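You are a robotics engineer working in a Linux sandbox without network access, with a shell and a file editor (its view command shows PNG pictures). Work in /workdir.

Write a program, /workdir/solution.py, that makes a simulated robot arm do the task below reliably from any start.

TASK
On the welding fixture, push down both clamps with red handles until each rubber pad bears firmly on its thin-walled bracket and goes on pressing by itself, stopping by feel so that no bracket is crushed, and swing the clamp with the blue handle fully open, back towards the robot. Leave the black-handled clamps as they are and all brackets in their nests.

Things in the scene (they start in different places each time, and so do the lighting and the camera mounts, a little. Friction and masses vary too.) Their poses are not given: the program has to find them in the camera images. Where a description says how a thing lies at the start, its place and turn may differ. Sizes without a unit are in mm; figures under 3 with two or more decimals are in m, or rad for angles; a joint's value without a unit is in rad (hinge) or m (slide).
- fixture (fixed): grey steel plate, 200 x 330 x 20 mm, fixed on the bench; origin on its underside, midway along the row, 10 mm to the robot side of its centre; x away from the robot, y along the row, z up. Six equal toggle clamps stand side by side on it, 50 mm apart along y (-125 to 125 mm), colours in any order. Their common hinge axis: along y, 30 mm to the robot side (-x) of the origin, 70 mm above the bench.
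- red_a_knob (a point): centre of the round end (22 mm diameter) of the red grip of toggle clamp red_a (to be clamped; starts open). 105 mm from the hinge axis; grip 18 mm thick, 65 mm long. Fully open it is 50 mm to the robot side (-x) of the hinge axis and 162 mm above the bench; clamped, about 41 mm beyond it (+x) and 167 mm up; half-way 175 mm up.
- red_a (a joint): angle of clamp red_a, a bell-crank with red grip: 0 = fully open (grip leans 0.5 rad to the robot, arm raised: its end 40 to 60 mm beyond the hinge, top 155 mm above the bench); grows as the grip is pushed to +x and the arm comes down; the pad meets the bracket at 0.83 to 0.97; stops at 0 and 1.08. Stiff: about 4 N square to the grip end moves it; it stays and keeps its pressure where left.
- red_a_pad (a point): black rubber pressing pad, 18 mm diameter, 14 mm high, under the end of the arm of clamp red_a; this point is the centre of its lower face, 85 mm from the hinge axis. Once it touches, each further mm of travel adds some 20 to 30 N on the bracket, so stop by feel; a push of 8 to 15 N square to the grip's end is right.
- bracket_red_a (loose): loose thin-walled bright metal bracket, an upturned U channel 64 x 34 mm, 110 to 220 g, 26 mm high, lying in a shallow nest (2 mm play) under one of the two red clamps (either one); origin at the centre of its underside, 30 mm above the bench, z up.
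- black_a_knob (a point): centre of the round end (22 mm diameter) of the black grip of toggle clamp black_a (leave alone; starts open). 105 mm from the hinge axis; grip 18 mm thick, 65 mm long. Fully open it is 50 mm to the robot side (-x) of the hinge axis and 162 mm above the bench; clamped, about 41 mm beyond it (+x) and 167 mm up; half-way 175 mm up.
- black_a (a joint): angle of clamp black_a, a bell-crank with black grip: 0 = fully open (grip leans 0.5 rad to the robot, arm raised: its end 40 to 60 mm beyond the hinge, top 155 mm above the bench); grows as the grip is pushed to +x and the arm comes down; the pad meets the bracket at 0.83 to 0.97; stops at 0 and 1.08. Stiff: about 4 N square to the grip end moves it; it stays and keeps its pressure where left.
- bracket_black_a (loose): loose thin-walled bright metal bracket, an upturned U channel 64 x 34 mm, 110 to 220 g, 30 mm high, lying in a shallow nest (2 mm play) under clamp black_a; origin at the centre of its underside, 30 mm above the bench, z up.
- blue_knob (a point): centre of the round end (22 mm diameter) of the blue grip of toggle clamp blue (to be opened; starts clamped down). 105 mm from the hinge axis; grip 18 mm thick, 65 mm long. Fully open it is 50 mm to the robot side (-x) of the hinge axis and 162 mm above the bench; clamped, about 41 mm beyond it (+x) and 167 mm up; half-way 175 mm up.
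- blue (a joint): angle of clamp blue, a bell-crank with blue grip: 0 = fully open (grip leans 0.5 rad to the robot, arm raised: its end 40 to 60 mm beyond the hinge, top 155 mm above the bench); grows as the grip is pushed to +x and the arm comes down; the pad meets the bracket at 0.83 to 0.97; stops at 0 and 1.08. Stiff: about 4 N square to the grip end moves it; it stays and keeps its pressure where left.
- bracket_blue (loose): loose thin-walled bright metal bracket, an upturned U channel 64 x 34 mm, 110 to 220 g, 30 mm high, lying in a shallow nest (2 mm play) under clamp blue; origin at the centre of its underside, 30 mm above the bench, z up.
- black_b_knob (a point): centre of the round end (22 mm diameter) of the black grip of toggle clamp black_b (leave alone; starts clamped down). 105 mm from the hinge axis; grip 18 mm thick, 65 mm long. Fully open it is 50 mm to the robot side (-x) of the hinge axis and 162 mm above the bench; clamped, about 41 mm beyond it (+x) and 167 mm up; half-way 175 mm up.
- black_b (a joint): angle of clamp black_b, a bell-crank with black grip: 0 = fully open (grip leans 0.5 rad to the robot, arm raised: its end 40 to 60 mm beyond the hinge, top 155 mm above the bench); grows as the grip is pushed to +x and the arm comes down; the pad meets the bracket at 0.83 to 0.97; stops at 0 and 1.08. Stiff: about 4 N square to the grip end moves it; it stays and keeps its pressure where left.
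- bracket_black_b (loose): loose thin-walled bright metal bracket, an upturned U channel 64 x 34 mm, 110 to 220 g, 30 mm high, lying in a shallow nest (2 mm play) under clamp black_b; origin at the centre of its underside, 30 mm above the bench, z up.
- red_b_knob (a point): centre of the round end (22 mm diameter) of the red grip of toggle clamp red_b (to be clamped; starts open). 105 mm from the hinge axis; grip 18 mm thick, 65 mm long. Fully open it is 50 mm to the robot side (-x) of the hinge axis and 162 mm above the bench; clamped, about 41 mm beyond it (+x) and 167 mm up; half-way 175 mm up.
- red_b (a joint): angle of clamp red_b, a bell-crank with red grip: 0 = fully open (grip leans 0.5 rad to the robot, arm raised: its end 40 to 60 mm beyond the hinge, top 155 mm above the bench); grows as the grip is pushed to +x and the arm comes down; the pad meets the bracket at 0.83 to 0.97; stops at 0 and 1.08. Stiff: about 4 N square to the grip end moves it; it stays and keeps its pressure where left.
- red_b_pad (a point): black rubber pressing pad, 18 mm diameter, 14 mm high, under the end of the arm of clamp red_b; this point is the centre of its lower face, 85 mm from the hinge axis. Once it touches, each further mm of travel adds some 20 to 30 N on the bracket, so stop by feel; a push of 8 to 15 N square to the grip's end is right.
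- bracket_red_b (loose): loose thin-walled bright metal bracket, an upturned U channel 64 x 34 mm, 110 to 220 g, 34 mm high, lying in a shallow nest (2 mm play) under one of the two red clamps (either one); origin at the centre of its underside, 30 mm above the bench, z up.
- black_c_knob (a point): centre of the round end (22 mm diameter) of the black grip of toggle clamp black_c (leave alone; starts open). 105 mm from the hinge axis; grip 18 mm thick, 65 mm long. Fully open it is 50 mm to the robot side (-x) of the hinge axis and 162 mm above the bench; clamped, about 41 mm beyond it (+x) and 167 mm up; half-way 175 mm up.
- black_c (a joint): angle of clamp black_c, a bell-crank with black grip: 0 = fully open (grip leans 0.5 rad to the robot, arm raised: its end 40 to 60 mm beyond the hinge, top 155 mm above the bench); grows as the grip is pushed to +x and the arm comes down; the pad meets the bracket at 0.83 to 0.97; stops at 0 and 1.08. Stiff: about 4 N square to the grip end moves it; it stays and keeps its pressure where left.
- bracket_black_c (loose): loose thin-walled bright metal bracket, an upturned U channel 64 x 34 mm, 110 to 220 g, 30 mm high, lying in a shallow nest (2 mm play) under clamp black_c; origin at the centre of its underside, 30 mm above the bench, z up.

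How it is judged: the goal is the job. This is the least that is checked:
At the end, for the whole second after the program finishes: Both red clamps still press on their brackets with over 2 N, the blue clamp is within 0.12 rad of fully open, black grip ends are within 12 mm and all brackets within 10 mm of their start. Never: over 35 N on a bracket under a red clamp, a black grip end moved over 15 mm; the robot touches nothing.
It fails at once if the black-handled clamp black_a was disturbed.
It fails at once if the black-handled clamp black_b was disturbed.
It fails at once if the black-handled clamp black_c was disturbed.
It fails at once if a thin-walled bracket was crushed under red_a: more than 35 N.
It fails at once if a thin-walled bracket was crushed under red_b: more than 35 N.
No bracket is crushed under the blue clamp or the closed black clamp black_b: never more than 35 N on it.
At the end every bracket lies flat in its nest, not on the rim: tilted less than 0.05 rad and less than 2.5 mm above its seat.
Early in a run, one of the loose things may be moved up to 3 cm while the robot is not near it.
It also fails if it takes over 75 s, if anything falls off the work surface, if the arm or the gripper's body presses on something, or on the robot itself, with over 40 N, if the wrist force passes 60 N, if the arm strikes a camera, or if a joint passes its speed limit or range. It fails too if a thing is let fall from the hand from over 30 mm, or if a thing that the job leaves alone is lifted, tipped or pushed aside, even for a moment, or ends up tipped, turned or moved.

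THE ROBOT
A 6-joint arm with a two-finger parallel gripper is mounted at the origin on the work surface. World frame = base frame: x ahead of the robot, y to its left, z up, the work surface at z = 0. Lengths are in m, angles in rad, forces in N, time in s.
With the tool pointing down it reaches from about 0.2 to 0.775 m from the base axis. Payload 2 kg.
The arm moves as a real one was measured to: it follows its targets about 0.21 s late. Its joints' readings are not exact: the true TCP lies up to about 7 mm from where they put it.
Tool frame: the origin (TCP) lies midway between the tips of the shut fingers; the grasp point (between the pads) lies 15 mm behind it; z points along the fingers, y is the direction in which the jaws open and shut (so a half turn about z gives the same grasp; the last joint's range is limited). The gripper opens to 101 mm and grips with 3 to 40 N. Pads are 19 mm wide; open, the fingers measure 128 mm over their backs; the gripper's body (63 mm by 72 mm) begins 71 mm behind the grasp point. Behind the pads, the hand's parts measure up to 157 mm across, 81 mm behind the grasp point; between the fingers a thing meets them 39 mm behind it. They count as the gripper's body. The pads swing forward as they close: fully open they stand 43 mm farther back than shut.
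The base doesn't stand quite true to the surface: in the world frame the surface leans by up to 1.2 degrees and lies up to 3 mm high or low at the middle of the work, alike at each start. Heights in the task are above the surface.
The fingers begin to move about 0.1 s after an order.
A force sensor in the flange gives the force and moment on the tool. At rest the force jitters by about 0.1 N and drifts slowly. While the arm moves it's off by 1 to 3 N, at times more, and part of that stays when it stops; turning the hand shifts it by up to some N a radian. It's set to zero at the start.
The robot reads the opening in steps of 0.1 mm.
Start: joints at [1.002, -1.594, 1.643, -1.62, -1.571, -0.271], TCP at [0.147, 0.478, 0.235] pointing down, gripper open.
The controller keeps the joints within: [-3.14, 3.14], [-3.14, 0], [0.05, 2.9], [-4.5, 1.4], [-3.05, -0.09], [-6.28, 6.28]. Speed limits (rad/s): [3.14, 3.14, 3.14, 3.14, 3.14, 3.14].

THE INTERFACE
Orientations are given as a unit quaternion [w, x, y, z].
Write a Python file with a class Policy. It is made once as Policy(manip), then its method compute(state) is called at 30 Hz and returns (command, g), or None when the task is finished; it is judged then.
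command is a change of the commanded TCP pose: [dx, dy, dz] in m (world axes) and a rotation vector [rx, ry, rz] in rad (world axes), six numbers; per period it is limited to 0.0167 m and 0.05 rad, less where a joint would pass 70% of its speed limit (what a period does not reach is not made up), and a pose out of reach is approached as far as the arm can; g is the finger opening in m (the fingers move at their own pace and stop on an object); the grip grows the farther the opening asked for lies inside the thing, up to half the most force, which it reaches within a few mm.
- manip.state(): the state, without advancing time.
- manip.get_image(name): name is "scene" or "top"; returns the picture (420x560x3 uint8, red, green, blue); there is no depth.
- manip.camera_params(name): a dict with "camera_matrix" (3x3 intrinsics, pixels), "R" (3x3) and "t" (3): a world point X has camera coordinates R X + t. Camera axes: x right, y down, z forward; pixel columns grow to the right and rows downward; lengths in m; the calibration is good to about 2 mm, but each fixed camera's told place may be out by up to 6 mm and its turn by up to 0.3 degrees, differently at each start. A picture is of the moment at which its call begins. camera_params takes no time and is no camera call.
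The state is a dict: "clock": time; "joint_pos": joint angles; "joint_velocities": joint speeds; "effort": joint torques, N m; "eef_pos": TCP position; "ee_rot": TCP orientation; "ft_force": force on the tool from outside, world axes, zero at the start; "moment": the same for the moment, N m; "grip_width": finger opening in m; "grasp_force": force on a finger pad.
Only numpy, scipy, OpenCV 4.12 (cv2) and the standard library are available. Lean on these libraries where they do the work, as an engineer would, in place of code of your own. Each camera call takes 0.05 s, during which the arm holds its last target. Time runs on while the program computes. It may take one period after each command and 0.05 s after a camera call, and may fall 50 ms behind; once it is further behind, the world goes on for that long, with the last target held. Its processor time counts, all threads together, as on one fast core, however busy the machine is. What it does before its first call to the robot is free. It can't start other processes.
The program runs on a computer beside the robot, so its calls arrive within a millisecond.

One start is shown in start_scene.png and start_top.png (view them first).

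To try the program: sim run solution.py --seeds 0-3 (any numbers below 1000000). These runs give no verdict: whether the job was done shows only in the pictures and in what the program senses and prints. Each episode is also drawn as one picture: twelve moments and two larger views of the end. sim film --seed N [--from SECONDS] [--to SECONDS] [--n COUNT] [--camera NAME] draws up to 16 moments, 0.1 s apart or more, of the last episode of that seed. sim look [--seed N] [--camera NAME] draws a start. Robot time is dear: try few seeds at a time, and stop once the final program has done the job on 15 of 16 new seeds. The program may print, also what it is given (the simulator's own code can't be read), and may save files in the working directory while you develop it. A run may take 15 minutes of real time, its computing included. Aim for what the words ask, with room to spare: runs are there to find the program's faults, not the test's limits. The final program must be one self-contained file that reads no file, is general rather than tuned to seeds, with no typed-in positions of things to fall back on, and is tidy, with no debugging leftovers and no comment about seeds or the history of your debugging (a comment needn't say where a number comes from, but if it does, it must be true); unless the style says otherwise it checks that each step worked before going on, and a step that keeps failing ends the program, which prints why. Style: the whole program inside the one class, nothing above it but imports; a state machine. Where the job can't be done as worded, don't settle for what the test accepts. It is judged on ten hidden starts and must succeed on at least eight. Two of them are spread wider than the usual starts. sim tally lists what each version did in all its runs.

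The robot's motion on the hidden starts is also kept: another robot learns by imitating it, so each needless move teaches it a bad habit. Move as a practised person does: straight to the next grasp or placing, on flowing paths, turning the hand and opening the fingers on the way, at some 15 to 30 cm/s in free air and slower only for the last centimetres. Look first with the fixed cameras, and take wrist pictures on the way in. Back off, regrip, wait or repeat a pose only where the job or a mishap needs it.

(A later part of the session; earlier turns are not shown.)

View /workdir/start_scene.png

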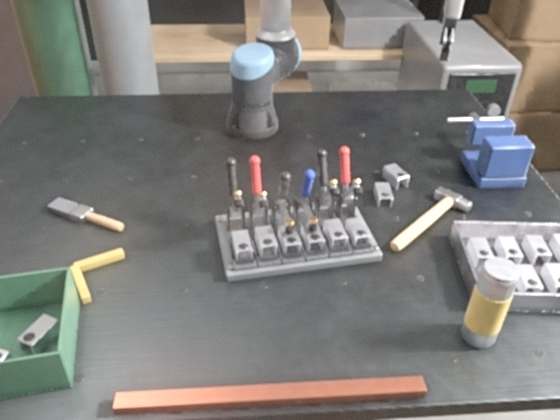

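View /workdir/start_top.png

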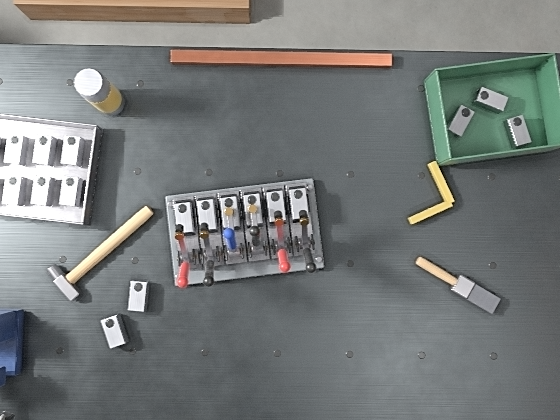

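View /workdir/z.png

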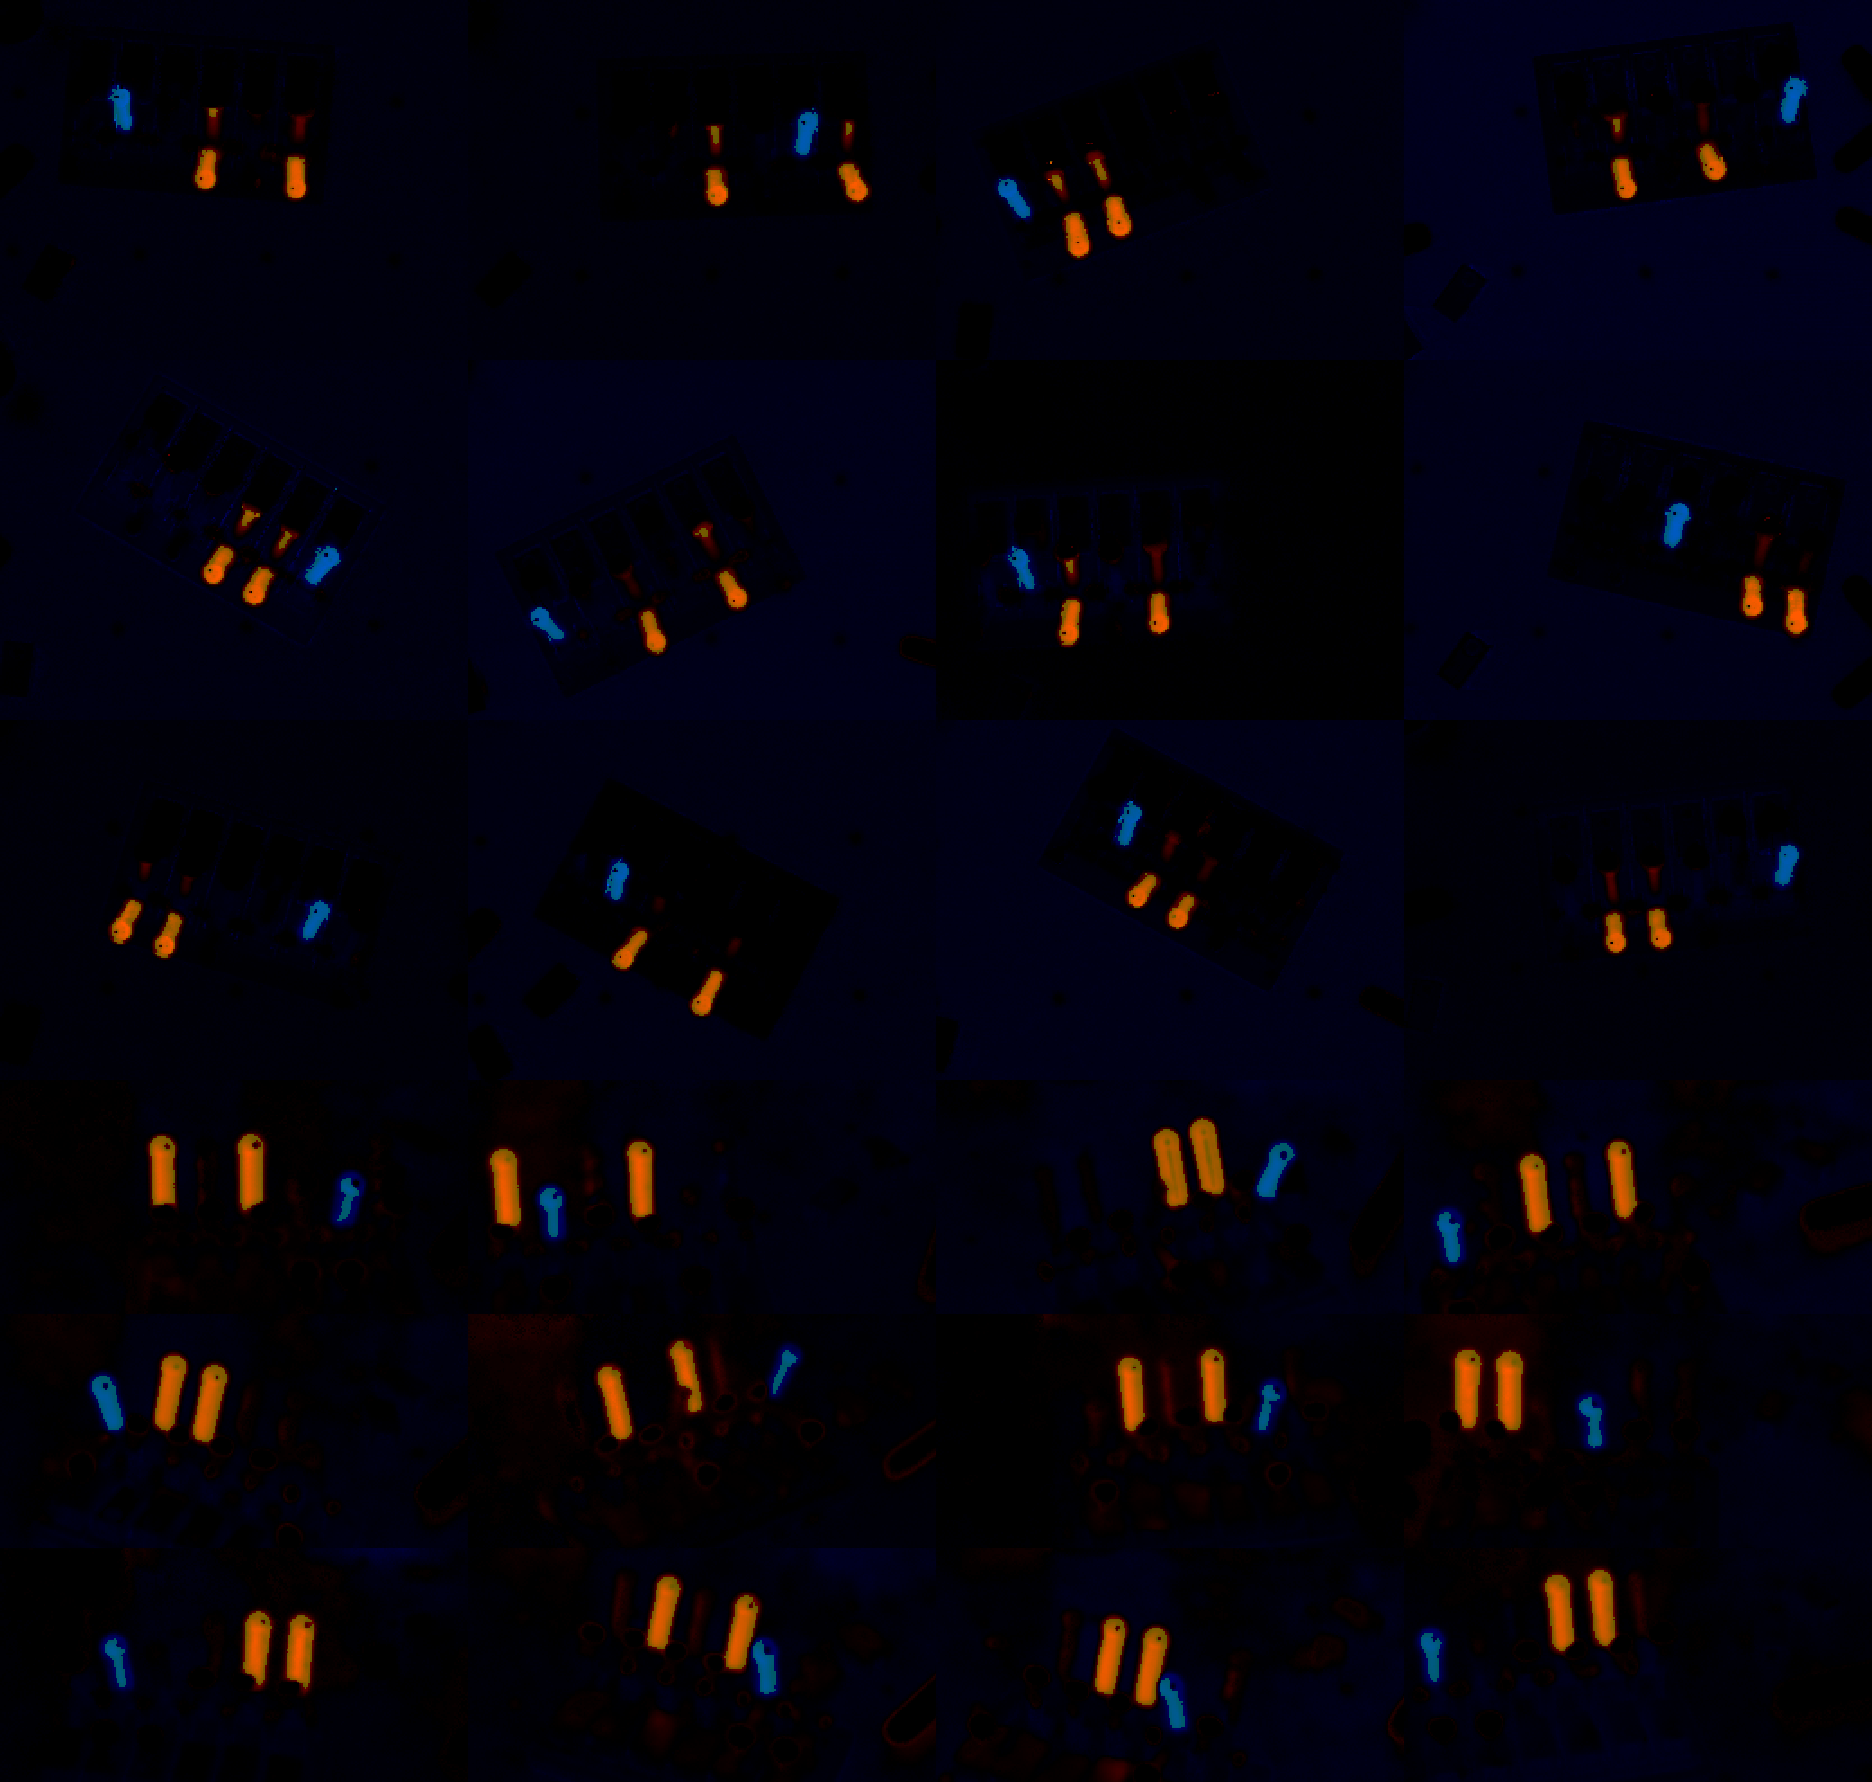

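```bash
cd /workdir; cat > per.py <<'E'
import pickle,glob,cv2,numpy as np, itertools, time
from scipy.optimize import least_squares
D=[pickle.load(open(f,'rb')) for f in sorted(glob.glob('data/s*.pkl'))]
def project(c,X):
    p=(np.asarray(X)@c['R'].T+c['t'])@c['camera_matrix'].T
    return p[...,:2]/p[...,2:]
def ray(c,px):
    d=c['R'].T@np.linalg.solve(c['camera_matrix'],[px[0],px[1],1.]); return -c['R'].T@c['t'],d
def onplane(c,px,z):
    o,d=ray(c,px); s=(z-o[2])/d[2]; return o+s*d,s
def ends(im,c,col):
    r,g,b=cv2.split(cv2.GaussianBlur(im.astype(np.float32),(0,0),.6))
    if col=='red': ch=r-np.maximum(g,b)-1.5*np.maximum(g-b,0); rel=ch/(r+20)
    else: ch=b-(r+g)/2-np.maximum(g-r-.4*(b-r),0); rel=ch/(b+20)
    n,lab,st,cen=cv2.connectedComponentsWithStats((rel>.2).astype(np.uint8))
    out=[]
    for i in range(1,n):
        x,y,w,h,a=st[i]
        if not 40<a<700 or max(w,h)>60: continue
        x0,y0=max(x-4,0),max(y-4,0); sl=np.s_[y0:y+h+4,x0:x+w+4]
        m=(lab[sl]==i); lev=.5*np.percentile(ch[sl][m],60)
        u=cv2.resize(ch[sl]*cv2.dilate(m.astype(np.uint8),np.ones((5,5))),None,fx=4,fy=4,interpolation=cv2.INTER_LINEAR)>lev
        cs,_=cv2.findContours(u.astype(np.uint8),cv2.RETR_EXTERNAL,cv2.CHAIN_APPROX_NONE)
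        cc=max(cs,key=cv2.contourArea); pts=(cc[:,0]+.5)/4-.5+[x0,y0]
        mo=cv2.moments(cc); ang=.5*np.arctan2(2*mo['mu11'],mo['mu20']-mo['mu02']); ax=np.array([np.cos(ang),np.sin(ang)])
        mid=(np.array([mo['m10'],mo['m01']])/mo['m00']+.5)/4-.5+[x0,y0]
        s=(pts-mid)@ax; rad=.011*c['camera_matrix'][0,0]/abs(onplane(c,mid,.165)[1])
        out.append((a,[mid+ax*(s.max()-rad),mid+ax*(s.min()+rad)]))
    return out
def tri(cs,ps):
    (o1,d1),(o2,d2)=[ray(c,p) for c,p in zip(cs,ps)]
    s=np.linalg.lstsq(np.c_[d1,-d2],o2-o1,rcond=None)[0]; a,b=o1+s[0]*d1,o2+s[1]*d2
    return (a+b)/2,a-b
if __name__=='__main__':
  ims=[];R=[]
  for d in D:
    cs=[d['top'][1],d['scene'][1]]
    res={}
    for col in('red','blue'):
        T=ends(*d['top'],col); S=ends(*d['scene'],col); res[col]=[]
        for a,e in S:
            ps=min(e,key=lambda p:p[1])
            for a2,e2 in T:
                pt=max(e2,key=lambda p:p[1]*(1 if col=='red' else -1))
                X,g=tri(cs,[pt,ps])
                if np.linalg.norm(g)<.025 and .13<X[2]<.2: res[col].append((X,pt,ps)); print(col,a,a2,(X*1e3).round(1),(g*1e3).round(1))
    print()
    for n,k in(('top',1),('scene',2)):
        im=cv2.resize(d[n][0][...,::-1],None,fx=4,fy=4,interpolation=cv2.INTER_CUBIC)
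        P=np.array([r[k] for r in res['red']+res['blue']])*4+1.5
        for p in P: cv2.circle(im,tuple(p.round().astype(int)),22,(0,255,0),1)
        c=((P.max(0)+P.min(0))/2).astype(int); ims.append(im[c[1]-150:c[1]+150,c[0]-250:c[0]+250])
  cv2.imwrite('z.png',np.vstack([np.hstack(ims[i*4:i*4+4]) for i in range(6)]))
E
python3 per.py
```

View /workdir/z.png

```text
red 463 219 [542.9 -30.2 162.1] [-0.2 -3.1  0.1]
red 481 199 [550.5  69.5 164. ] [-0.2 -2.1 -0.1]
blue 202 221 [639.4 164.7 171.3] [-0.2 -1.3 -0.2]

red 487 179 [552.5  -4.9 179.8] [ 0.1  1.1 -0. ]
red 548 206 [ 556.  -153.5  178.2] [-0.   1.6 -0.2]
blue 240 234 [ 629.4 -101.7  181.8] [ 0.   1.6 -0.1]

red 525 247 [494.6 123.4 157.9] [1.2 8.5 0.9]
red 518 232 [515.6  78.  159.1] [1.  8.3 0.6]
blue 342 219 [560.  201.8 164.1] [1.5 7.7 1.5]

red 469 199 [561.9  28.7 166.8] [-0.2 -2.3 -0. ]
red 513 191 [583.6 -68.5 168.9] [-0.1 -3.   0.3]
blue 269 248 [ 676.  -154.9  172.5] [-0.  -4.   0.7]

red 480 206 [498.7  -6.3 168.3] [ 0.3  3.8 -0.1]
red 510 201 [521.7  38.  167.5] [0.3 3.1 0.1]
blue 336 249 [537.7 -88.2 169.7] [ 0.2  3.6 -0.3]

red 350 185 [460.4  58.2 164.4] [-0.1 -1.3 -0.1]
red 459 177 [509.2 -29.2 164.4] [-0.1 -1.6  0. ]
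blue 131 185 [486.6 184.5 168.1] [-0.  -0.2 -0. ]

red 449 227 [465.7 139.3 170.1] [0.  0.1 0. ]
red 457 191 [478.4  40.3 172.2] [0.  0.8 0. ]
blue 173 207 [547.5 195.5 177.7] [-0.  -0.3 -0.1]

red 522 229 [ 477.5 -135.5  166.8] [-0.1 -4.5  0.6]
red 542 199 [494.8 -88.3 169.9] [-0.2 -4.5  0.4]
blue 240 254 [592.6  -6.6 173.1] [-0.4 -4.7 -0. ]

red 454 204 [513.7  81.9 157.3] [-0.3 -2.2 -0.1]
red 462 211 [528.7 129.9 158.2] [-0.3 -1.8 -0.2]
blue 224 212 [556.3 -85.8 162.7] [-0.1 -2.8  0.3]

red 454 211 [449.4  31.4 160.5] [0.2 3.7 0.1]
red 463 185 [499.9 118.  162.5] [0.4 3.6 0.4]
blue 288 194 [597.3 122.3 170.6] [0.3 2.9 0.4]

red 466 157 [554.   11.8 171.6] [0.  0.4 0. ]
red 484 161 [578.6  54.9 172.6] [0.1 0.7 0. ]
blue 254 204 [670.5  59.1 177.8] [0.  0.5 0. ]

red 481 181 [499.2  34.4 166.4] [-0.4 -4.8 -0.1]
red 488 191 [504.7 -15.  165.7] [-0.3 -5.6  0.1]
blue 245 216 [ 600.2 -153.4  167.8] [ 0.1 -4.6  0.6]
```

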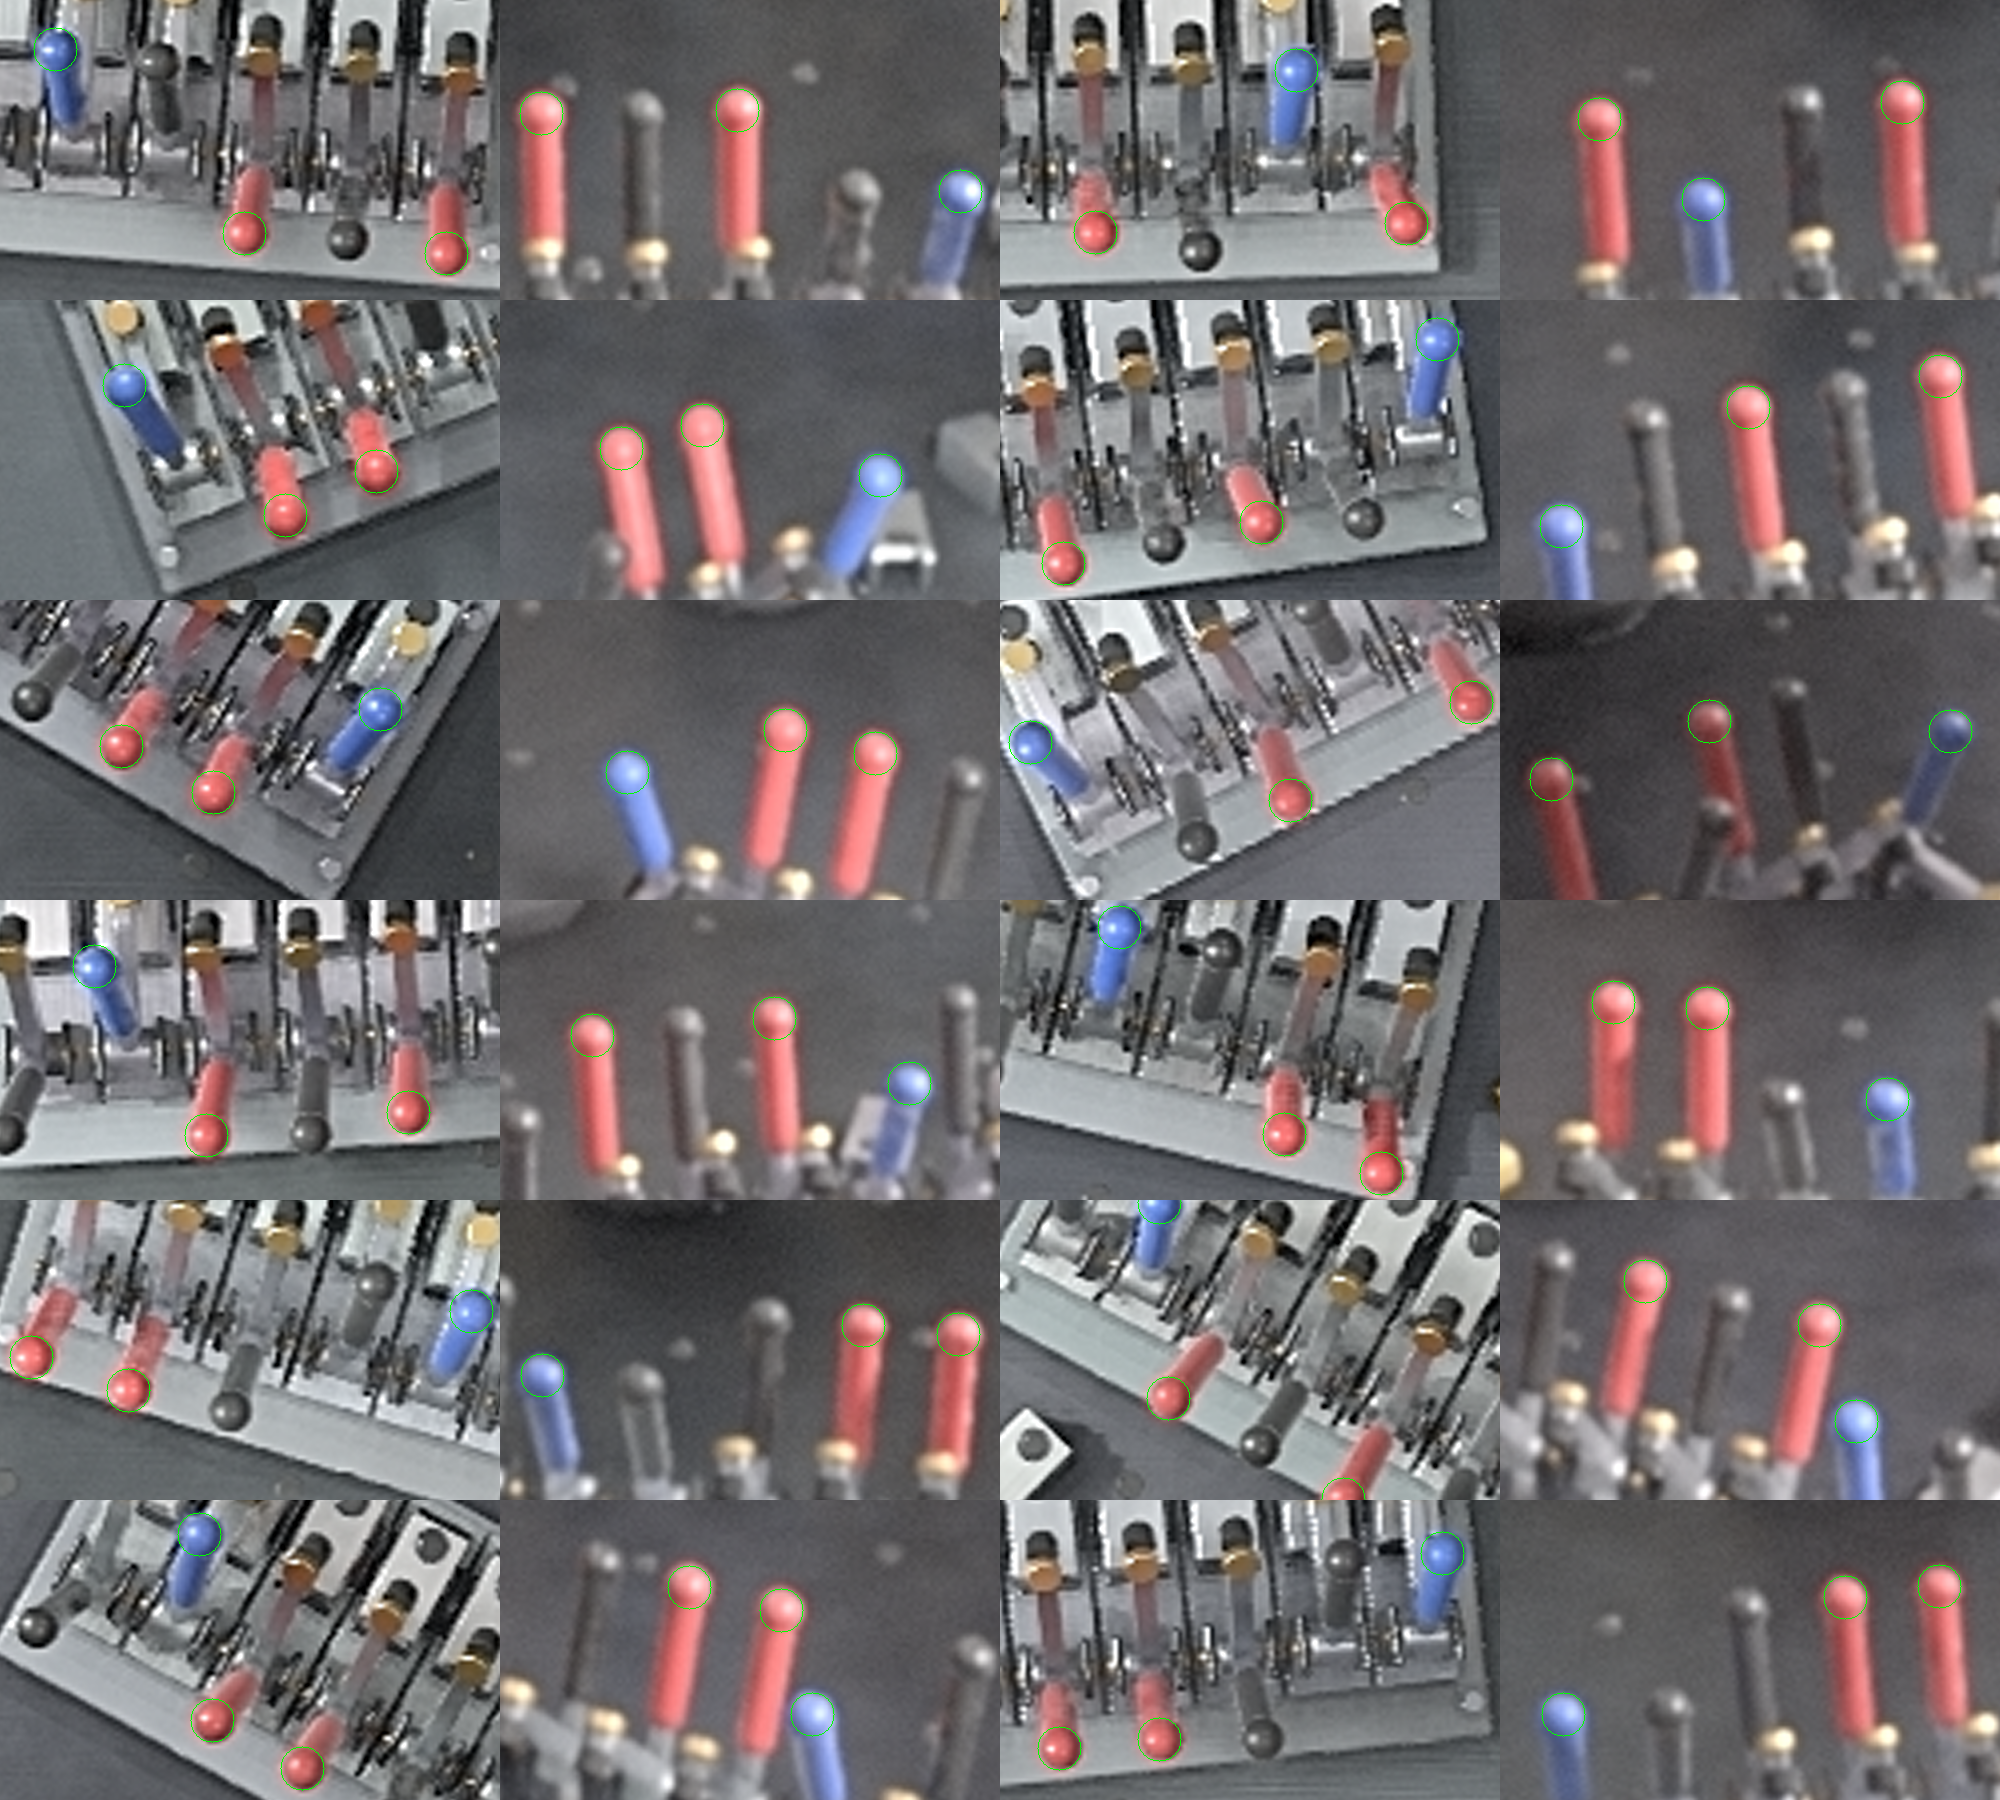

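```bash
cd /workdir; cat > solution.py <<'E'
import itertools

import cv2
import numpy as np
from scipy.interpolate import BSpline
from scipy.optimize import least_squares
from scipy.spatial.transform import Rotation


class Policy:
    DT = 1 / 30
    CAMERAS = ("top", "scene")
    UP = np.array([0.0, 0.0, 1.0])

    PITCH = 0.050
    HINGE_HEIGHT = 0.070
    LEVER = 0.105
    KNOB_RADIUS = 0.011
    LEAN = 0.5
    CLAMPED = 0.90

    FINGER_GAP = 0.006
    FINGER_HALF_WIDTH = 0.0095
    TIP_DEPTH = 0.012
    RUN_UP = 0.016
    TRAVEL_HEIGHT = 0.210

    TRAVEL_SPEED = 0.28
    SWING_SPEED = 0.07
    FEEL_SPEED = 0.008
    ACCELERATION = 0.6

    def __init__(self, manip):
        self.manip = manip
        self.cameras = {name: manip.camera_params(name) for name in self.CAMERAS}
        self.phase = self.look
        self.position = None
        self.forces = []

    def compute(self, state):
        if self.position is None:
            self.position = np.array(state["eef_pos"], float)
            self.rotation = Rotation.from_quat(state["ee_rot"], scalar_first=True)
        self.state = state
        self.forces.append(np.array(state["ft_force"], float))
        position, rotation = self.position, self.rotation
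        self.phase()
        if self.phase is None:
            return None
        turn = (self.rotation * rotation.inv()).as_rotvec()
        return np.r_[self.position - position, turn], self.FINGER_GAP

    def look(self):
        self.clamps = self.locate()
        self.begin_clamp()

    def begin_clamp(self):
        self.clamp = c = self.clamps.pop(0)
        push = c["sense"] * self.ahead
        touch = self.tip_position(c["angle"])
        behind = touch - self.RUN_UP * push
        way = [self.position]
        if self.position[2] < self.travel_z:
            clear = self.position - 0.008 * self.last_push
            way += [clear, np.r_[clear[:2], self.travel_z]]
        way += [np.r_[behind[:2], self.travel_z], behind, touch]
        self.last_push = push
        self.angle = 0.70 if c["sense"] > 0 else 0.12
        free = self.rounded(way)
        arc = self.tip_position(np.linspace(c["angle"], self.angle, 60)[1:])
        limit = np.r_[np.full(len(free) - 1, self.TRAVEL_SPEED), np.full(len(arc) + 1, self.SWING_SPEED)]
        self.track = self.timed(np.vstack([free, arc]), limit, self.FEEL_SPEED)
        self.step = 0
        self.turn_from = self.rotation
        self.turn_steps = max(1, np.argmin(np.linalg.norm(self.track - way[-3], axis=1)))
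        self.phase = self.swing

    def swing(self):
        self.position = self.track[self.step]
        self.step += 1
        u = min(1.0, self.step / self.turn_steps)
        self.rotation = (self.hand * self.turn_from.inv()) ** (u * u * (3 - 2 * u)) * self.turn_from
        if self.step == len(self.track):
            self.phase = self.feel
            self.feel_start = len(self.forces)

    def feel(self):
        c = self.clamp
        f = -np.array(self.forces[self.feel_start - 1:]) @ self.last_push
        if len(f) > 10 and f[-1] - np.median(f[8:]) > 5 or not -0.15 < self.angle < 1.1:
            self.phase = self.hold
            self.step = 0
            return
        self.angle += c["sense"] * self.FEEL_SPEED * self.DT / self.LEVER
        self.position = self.tip_position(self.angle)

    def hold(self):
        self.step += 1
        if self.step > 25:
            if self.clamps:
                self.begin_clamp()
            else:
                clear = self.position - 0.008 * self.last_push
                path = self.rounded([self.position, clear, np.r_[clear[:2], self.travel_z + 0.02]])
                self.track = self.timed(path, np.full(len(path), self.TRAVEL_SPEED), 0)
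                self.step = 0
                self.phase = self.leave

    def leave(self):
        self.position = self.track[min(self.step, len(self.track) - 1)]
        self.step += 1
        if self.step > len(self.track) + 10:
            self.phase = None

    def knob_offset(self, angle, ahead):
        lean = np.asarray(angle)[..., None] - self.LEAN
        return self.LEVER * (np.sin(lean) * ahead + np.cos(lean) * self.UP)

    def tip_position(self, angle):
        knob = self.clamp["hinge"] + self.knob_offset(angle, self.ahead)
        reach = self.KNOB_RADIUS + self.FINGER_HALF_WIDTH
        return knob - self.clamp["sense"] * reach * self.ahead - self.TIP_DEPTH * self.UP

    @staticmethod
    def rounded(way, radius=0.02):
        points = [way[0]]
        for a, b in zip(way, way[1:]):
            length = np.linalg.norm(b - a)
            if length > 2 * radius:
                points += [a + (b - a) * 2 * radius / length] if length < 4 * radius else [a + (b - a) * 2 * radius / length, b - (b - a) * 2 * radius / length]
            points.append(b)
        n = len(points)
        knots = np.r_[0, 0, np.arange(n - 1), n - 2, n - 2]
        return BSpline(knots, np.array(points), 2)(np.linspace(0, n - 2, 40 * n))

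    def timed(self, path, limit, end_speed):
        steps = np.diff(path, axis=0)
        length = np.linalg.norm(steps, axis=1) + 1e-9
        bend = np.linalg.norm(np.diff(steps / length[:, None], axis=0), axis=1) / length[1:]
        speed = np.minimum(limit, np.r_[0, np.sqrt(2 * self.ACCELERATION / (bend + 1e-9)), end_speed])
        for i in range(len(length)):
            speed[i + 1] = min(speed[i + 1], np.sqrt(speed[i] ** 2 + 2 * self.ACCELERATION * length[i]))
        for i in reversed(range(len(length))):
            speed[i] = min(speed[i], np.sqrt(speed[i + 1] ** 2 + 2 * self.ACCELERATION * length[i]))
        times = np.r_[0, np.cumsum(2 * length / (speed[1:] + speed[:-1]))]
        ticks = np.linspace(0, times[-1], int(times[-1] / self.DT) + 2)[1:]
        return np.column_stack([np.interp(ticks, times, axis) for axis in path.T])

    def project(self, name, points):
        camera = self.cameras[name]
        p = (points @ camera["R"].T + camera["t"]) @ camera["camera_matrix"].T
        return p[..., :2] / p[..., 2:]

    def ray(self, name, pixel):
        camera = self.cameras[name]
        direction = np.linalg.solve(camera["camera_matrix"], np.r_[pixel, 1.0])
        return -camera["R"].T @ camera["t"], camera["R"].T @ direction

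    def grip_ends(self, name, image, colour):
        r, g, b = cv2.split(cv2.GaussianBlur(image.astype(np.float32), (0, 0), 0.6))
        if colour == "red":
            chroma, level = r - np.maximum(g, b) - 1.5 * np.maximum(g - b, 0), r
        else:
            chroma, level = b - (r + g) / 2 - np.maximum(g - r - 0.4 * (b - r), 0), b
        mask = (chroma > 0.2 * (level + 20)).astype(np.uint8)
        count, labels, stats, _ = cv2.connectedComponentsWithStats(mask)
        grips = []
        for label in range(1, count):
            x, y, w, h, area = stats[label]
            if not 40 < area < 800 or max(w, h) > 65:
                continue
            corner = np.maximum([x - 4, y - 4], 0)
            window = np.s_[corner[1]:y + h + 4, corner[0]:x + w + 4]
            blob = labels[window] == label
            patch = chroma[window] * cv2.dilate(blob.astype(np.uint8), np.ones((5, 5)))
            fine = cv2.resize(patch, None, fx=4, fy=4) > 0.5 * np.percentile(patch[blob], 60)
            contours, _ = cv2.findContours(fine.astype(np.uint8), cv2.RETR_EXTERNAL, cv2.CHAIN_APPROX_NONE)
            outline = (max(contours, key=cv2.contourArea)[:, 0] + 0.5) / 4 - 0.5 + corner
            m = cv2.moments(outline.astype(np.float32))
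            middle = np.array([m["m10"], m["m01"]]) / m["m00"]
            slant = 0.5 * np.arctan2(2 * m["mu11"], m["mu20"] - m["mu02"])
            axis = np.array([np.cos(slant), np.sin(slant)])
            origin, direction = self.ray(name, middle)
            depth = (self.HINGE_HEIGHT + self.LEVER - origin[2]) / direction[2]
            if depth <= 0:
                continue
            radius = self.KNOB_RADIUS * self.cameras[name]["camera_matrix"][0, 0] / depth
            along = (outline - middle) @ axis
            grips.append([middle + axis * (along.max() - radius), middle + axis * (along.min() + radius)])
        return grips

    def find_knobs(self, images, colour):
        top, scene = (self.grip_ends(name, images[name], colour) for name in self.CAMERAS)
        knobs = []
        for top_ends, scene_ends in itertools.product(top, scene):
            scene_pixel = min(scene_ends, key=lambda pixel: pixel[1])
            for top_pixel in top_ends:
                (a, u), (b, v) = self.ray("top", top_pixel), self.ray("scene", scene_pixel)
                s, t = np.linalg.lstsq(np.c_[u, -v], b - a, rcond=None)[0]
                a, b = a + s * u, b + t * v
                point = (a + b) / 2
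                if np.linalg.norm(a - b) < 0.025 and abs(point[2] - 0.167) < 0.035:
                    knobs.append((point, np.array([top_pixel, scene_pixel])))
        return knobs

    def row_model(self, p, slots):
        ahead = np.array([np.cos(p[3]), np.sin(p[3]), 0.0])
        hinges = p[:3] + self.PITCH * np.outer(slots, np.cross(self.UP, ahead))
        return ahead, hinges, hinges + self.knob_offset(p[4:7], ahead)

    def fit_row(self, knobs):
        points, pixels = (np.array(part) for part in zip(*knobs))
        yaws = np.linspace(-1.2, 1.2, 241)
        spans = points[1:] - points[0]
        along = np.c_[np.cos(yaws), np.sin(yaws)] @ spans[:, :2].T
        across = np.c_[-np.sin(yaws), np.cos(yaws)] @ spans[:, :2].T / self.PITCH
        misfit = ((across - across.round()) * self.PITCH / 0.0015) ** 2 + ((along + 0.083) / 0.008) ** 2
        best = np.argmin(misfit.sum(axis=1))
        slots = np.r_[0, across[best].round()]
        if misfit[best].sum() > 40 or len(set(slots)) < 3 or np.ptp(slots) > 5:
            return None
        prior = np.array([self.HINGE_HEIGHT, self.CLAMPED, 0.08, 0.08, 0, 0, 0, 0])
        spread = np.array([0.003, 0.015, 0.08, 0.08, 1.4, 1.4, 1.4, 1.4])

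        def residuals(p):
            model = self.row_model(p, slots)[2]
            seen = np.stack([self.project(name, model) for name in self.CAMERAS], axis=1)
            errors = (seen + p[7:].reshape(2, 2) - pixels) / 0.4
            return np.r_[errors.ravel(), (np.r_[p[2], p[4:]] - prior) / spread]

        guess = np.r_[points[0, :2], prior[0], yaws[best], prior[1:]]
        fit = least_squares(residuals, guess, method="lm", x_scale="jac")
        return fit.cost, fit.x, slots

    def locate(self):
        images = {name: self.manip.get_image(name) for name in self.CAMERAS}
        reds, blues = self.find_knobs(images, "red"), self.find_knobs(images, "blue")
        fits = [self.fit_row((blue, *pair)) for blue in blues for pair in itertools.combinations(reds, 2)]
        fits = sorted((fit for fit in fits if fit), key=lambda fit: fit[0])
        cost, p, slots = fits[0]
        print([round(f[0], 1) for f in fits], p.round(3), slots)
        self.ahead, hinges, _ = self.row_model(p, slots)
        self.hand = Rotation.from_euler("xz", [np.pi, p[3]])
        self.travel_z = self.TRAVEL_HEIGHT
        blue, a, b = (dict(hinge=h, angle=t, sense=s) for h, t, s in zip(hinges, p[4:7], (-1, 1, 1)))
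        return [a, blue, b] if slots[1] > slots[2] else [b, blue, a]
E
cat > off.py <<'E'
import pickle,glob,cv2,numpy as np,time
from solution import Policy
np.set_printoptions(suppress=True,linewidth=200)
class M:
    def __init__(s,d): s.d=d
    def get_image(s,n): return s.d[n][0]
    def camera_params(s,n): return s.d[n][1]
ims=[]
for f in sorted(glob.glob('data/s*.pkl')):
    d=pickle.load(open(f,'rb')); P=Policy(M(d)); t=time.time(); P.compute(d['st']); print('  t',round(time.time()-t,3),len(P.track))
    a=P.ahead; l=np.cross([0,0,1],a); h=P.clamp['hinge']
    X,Y=np.meshgrid(np.linspace(-.3,.3,600),np.linspace(.16,-.09,250))
    W=h+Y[...,None]*a-X[...,None]*l; W[...,2]=.06
    px=P.project('top',W).astype(np.float32); im=cv2.remap(d['top'][0][...,::-1],px[...,0],px[...,1],cv2.INTER_CUBIC)
    for y in(160,35,100): im[y,::3]=(0,255,0)
    im[::3,300]=(0,255,0); ims.append(im)
cv2.imwrite('z.png',np.vstack([np.hstack(ims[i*3:i*3+3]) for i in range(4)]))
E
python3 off.py
```

View /workdir/z.png

```text
[np.float64(7.9), np.float64(14.1), np.float64(14.4), np.float64(16.1), np.float64(33.1), np.float64(91.5), np.float64(97.6)] [ 0.599  0.167  0.07  -0.041  0.865  0.037 -0.     0.516 -1.177  0.715  0.19 ] [ 0. -2. -4.]
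  t 0.212 114
[np.float64(10.7), np.float64(26.0), np.float64(37.3), np.float64(53.0), np.float64(60.4)] [ 0.589 -0.103  0.074  0.03   0.861  0.132  0.141 -0.29  -1.895 -0.363 -2.141] [ 0. -1.  2.]
  t 0.135 117
[np.float64(4.4), np.float64(31.5), np.float64(43.7), np.float64(68.8), np.float64(127.2), np.float64(263.4), np.float64(278.9)] [ 0.524  0.188  0.068  0.366  0.885  0.045  0.01  -1.981  0.023 -2.049  1.053] [ 0. -2. -1.]
  t 0.095 109
[np.float64(5.9), np.float64(33.1), np.float64(35.4), np.float64(40.0)] [ 0.636 -0.161  0.071  0.154  0.871  0.11   0.04   1.128 -1.418  0.522 -0.06 ] [0. 2. 4.]
  t 0.066 119
[np.float64(3.0), np.float64(27.8), np.float64(34.0), np.float64(39.5), np.float64(84.4), np.float64(174.1), np.float64(183.9), np.float64(214.1)] [ 0.504 -0.068  0.07  -0.55   0.878  0.104  0.139 -0.799 -0.33  -0.88  -0.203] [0. 2. 1.]
  t 0.103 111
[np.float64(3.0), np.float64(42.4), np.float64(46.8), np.float64(72.4), np.float64(86.9), np.float64(198.2), np.float64(225.1), np.float64(260.0)] [ 0.451  0.167  0.069  0.495  0.882  0.089  0.074  0.32  -0.34   0.225  0.081] [ 0. -4. -2.]
  t 0.111 110
[np.float64(6.7), np.float64(19.9), np.float64(27.1), np.float64(44.5), np.float64(60.0), np.float64(144.8)] [ 0.507  0.194  0.073  0.087  0.869  0.066  0.024 -0.001 -1.092 -0.094 -1.416] [ 0. -3. -1.]
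  t 0.095 104
[np.float64(4.5), np.float64(20.5), np.float64(23.3), np.float64(34.5), np.float64(52.1), np.float64(229.6)] [ 0.553  0.001  0.071 -0.201  0.874  0.1    0.021  1.213 -0.785  1.147 -0.611] [ 0. -2. -3.]
  t 0.097 122
[np.float64(2.9), np.float64(22.5), np.float64(25.1), np.float64(31.5), np.float64(35.8), np.float64(114.0), np.float64(130.1), np.float64(153.2)] [ 0.518 -0.075  0.067 -0.277  0.883  0.049  0.036  0.606  0.135  0.537  1.267] [0. 4. 3.]
  t 0.17 107
[np.float64(9.4), np.float64(16.8), np.float64(60.5), np.float64(61.5), np.float64(62.7)] [ 0.563  0.14   0.07  -0.488  0.858  0.039 -0.005 -0.748 -0.789 -0.83   0.592] [ 0. -1. -3.]
  t 0.127 106
[np.float64(12.6), np.float64(38.1), np.float64(45.2)] [ 0.636  0.078  0.073 -0.522  0.85   0.094  0.096 -0.09  -1.764 -0.076 -0.671] [ 0. -1. -2.]
  t 0.091 114
[np.float64(4.4), np.float64(24.8), np.float64(27.0), np.float64(31.4), np.float64(47.4)] [ 0.561 -0.159  0.068  0.128  0.876  0.125  0.132  1.362 -0.577  1.139  0.279] [0. 3. 4.]
  t 0.131 110
```

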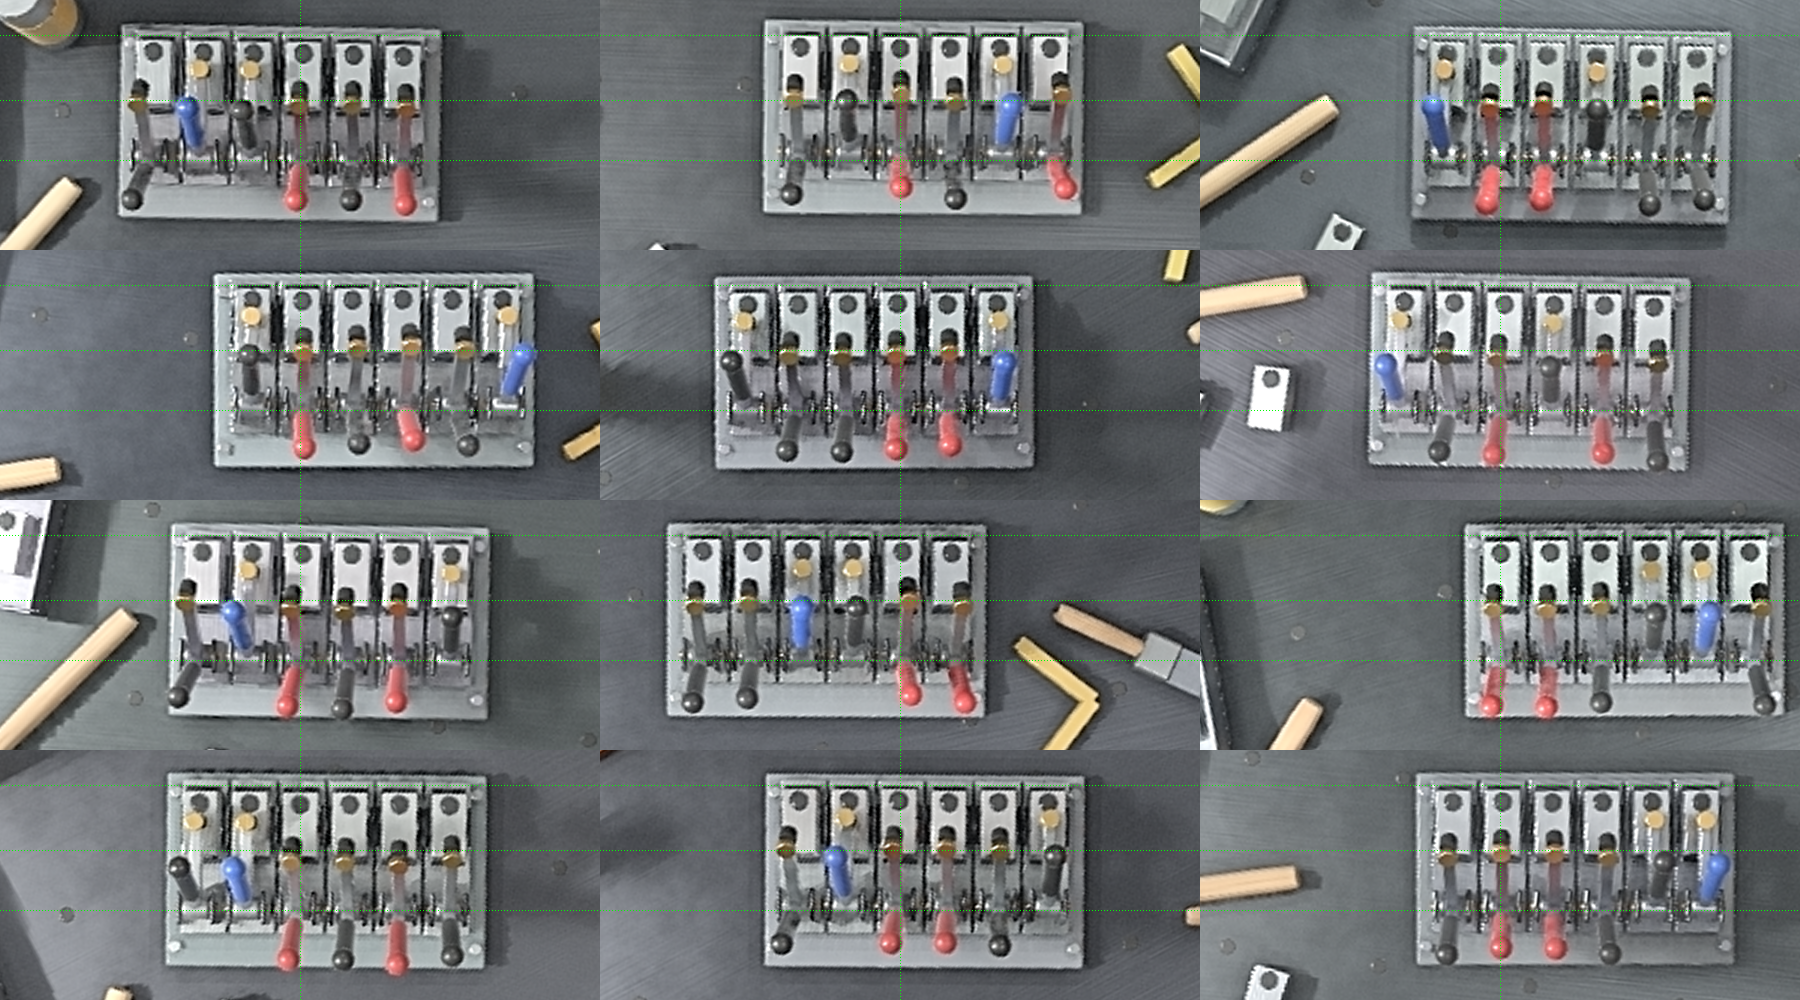

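```bash
cd /workdir; python3 - <<'E'
s=open('solution.py').read()
s=s.replace('''            for top_pixel in top_ends:
                (a, u), (b, v) = self.ray("top", top_pixel), self.ray("scene", scene_pixel)
                s, t = np.linalg.lstsq(np.c_[u, -v], b - a, rcond=None)[0]
                a, b = a + s * u, b + t * v
                point = (a + b) / 2
                if np.linalg.norm(a - b) < 0.025 and abs(point[2] - 0.167) < 0.035:
                    knobs.append((point, np.array([top_pixel, scene_pixel])))
''','''            top_pixel = max(top_ends, key=lambda pixel: side * self.ray("top", pixel)[1][0])
            (a, u), (b, v) = self.ray("top", top_pixel), self.ray("scene", scene_pixel)
            s, t = np.linalg.lstsq(np.c_[u, -v], b - a, rcond=None)[0]
            a, b = a + s * u, b + t * v
            point = (a + b) / 2
            if np.linalg.norm(a - b) < 0.025 and abs(point[2] - 0.167) < 0.035:
                knobs.append((point, np.array([top_pixel, scene_pixel])))
''').replace("def find_knobs(self, images, colour)","def find_knobs(self, images, colour, side)").replace('"red"), self.find_knobs(images, "blue")','"red", -1), self.find_knobs(images, "blue", 1)')
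s=s.replace('''        return ahead, hinges, hinges + self.knob_offset(p[4:7], ahead)''','''        knobs = hinges + self.knob_offset(p[4:7], ahead)
        knobs[:, 2] += (knobs[:, :2] - p[:2]) @ p[11:13]
        hinges[:, 2] += (hinges[:, :2] - p[:2]) @ p[11:13]
        return ahead, hinges, knobs''').replace("0.08, 0.08, 0, 0, 0, 0])","0.08, 0.08, 0, 0, 0, 0, 0, 0])").replace("1.4, 1.4, 1.4, 1.4])","1.4, 1.4, 1.4, 1.4, 0.012, 0.012])").replace("p[7:].reshape","p[7:11].reshape")
open('solution.py','w').write(s)
E
python3 off.py
cat > mkdev.sh <<'E'
sed 's/^class Policy:/class Base:/' solution.py > dev.py
cat >> dev.py <<'F'

import pickle, os
class Policy(Base):
    def compute(self, st):
        if not hasattr(self,'log'): self.log=[]; self.pics=[]
        ph=self.phase.__name__
        r=super().compute(st)
        if r is not None: r=self.tweak(r)
        c=getattr(self,'clamp',None)
        self.log.append(dict(st,ph=ph,cmd=self.position.copy(),clamp=c and dict(c),ahead=getattr(self,'ahead',None)))
        if os.path.exists('/workdir/PICS') and len(self.log)>1 and self.log[-2]['ph']=='hold' and ph=='hold' and self.log[-3]['ph']!='hold':
            self.pics.append({n:self.manip.get_image(n) for n in self.CAMERAS})
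        if r is None:
            self.pics.append({n:self.manip.get_image(n) for n in self.CAMERAS})
            tag='%d'%abs(self.cameras['top']['t'][1]*1e6)
            pickle.dump(dict(log=self.log,pics=self.pics,cams=self.cameras),open('/workdir/logs/%s.pkl'%tag,'wb')); print('log',tag)
        return r
    def tweak(self,r): return r
F
E
mkdir -p logs; touch PICS; sh mkdev.sh; sim run dev.py --seeds 0; ls pics logs
```

```text
[np.float64(4.5)] [ 0.599  0.167  0.071 -0.049  0.882  0.061  0.033  0.526 -0.775  0.654 -0.026  0.014  0.015] [ 0. -2. -4.]
  t 0.057 113
[np.float64(9.3)] [ 0.589 -0.103  0.074  0.03   0.869  0.139  0.148 -0.285 -1.804 -0.365 -2.214  0.017  0.004] [ 0. -1.  2.]
  t 0.07 117
[np.float64(3.8)] [ 0.523  0.187  0.068  0.363  0.891  0.054  0.018 -1.98   0.056 -2.057  0.973  0.004  0.01 ] [ 0. -2. -1.]
  t 0.057 108
[np.float64(4.3)] [ 0.635 -0.161  0.071  0.158  0.882  0.126  0.06   1.064 -1.083  0.57  -0.301  0.012 -0.007] [0. 2. 4.]
  t 0.056 118
[np.float64(2.5)] [ 0.503 -0.068  0.07  -0.548  0.884  0.111  0.145 -0.805 -0.298 -0.875 -0.262  0.005 -0.009] [0. 2. 1.]
  t 0.064 111
[np.float64(1.7)] [ 0.45   0.166  0.07   0.488  0.89   0.108  0.087  0.313 -0.345  0.234  0.077  0.     0.012] [ 0. -4. -2.]
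  t 0.056 109
[np.float64(5.0)] [ 0.507  0.194  0.073  0.082  0.879  0.082  0.035  0.003 -0.965 -0.119 -1.556  0.013  0.01 ] [ 0. -3. -1.]
  t 0.057 103
[np.float64(3.1)] [ 0.553  0.002  0.072 -0.203  0.886  0.114  0.037  1.224 -0.591  1.132 -0.799  0.011  0.008] [ 0. -2. -3.]
  t 0.065 121
[np.float64(1.8)] [ 0.518 -0.075  0.068 -0.272  0.894  0.068  0.053  0.565  0.31   0.548  1.156  0.002 -0.011] [0. 4. 3.]
  t 0.044 106
[np.float64(6.1)] [ 0.563  0.141  0.07  -0.492  0.874  0.057  0.018 -0.733 -0.443 -0.88   0.297  0.022  0.002] [ 0. -1. -3.]
  t 0.038 105
[np.float64(8.4)] [ 0.636  0.079  0.073 -0.524  0.868  0.112  0.115 -0.09  -1.483 -0.098 -1.084  0.026  0.006] [ 0. -1. -2.]
  t 0.039 113
[np.float64(3.1)] [ 0.56  -0.159  0.069  0.132  0.887  0.141  0.149  1.299 -0.295  1.181  0.004  0.007 -0.01 ] [0. 3. 4.]
  t 0.038 109
seed 0: ran (23.37 s)
  peaks (forces smoothed over 0.04 s; joint_speed as a share of its limit): {'wrist_N': 31.36, 'joint_speed': 0.22}
  printed:
    [np.float64(9.3)] [ 0.589 -0.103  0.074  0.03   0.869  0.138  0.148 -0.286 -1.81  -0.367
     -2.212  0.017  0.004] [ 0. -1.  2.]
    log 589804
seed 0 drawn, picture: /workdir/pics/film_13_0.png
1 run
logs:
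589804.pkl

pics:
film_13_0.png
```

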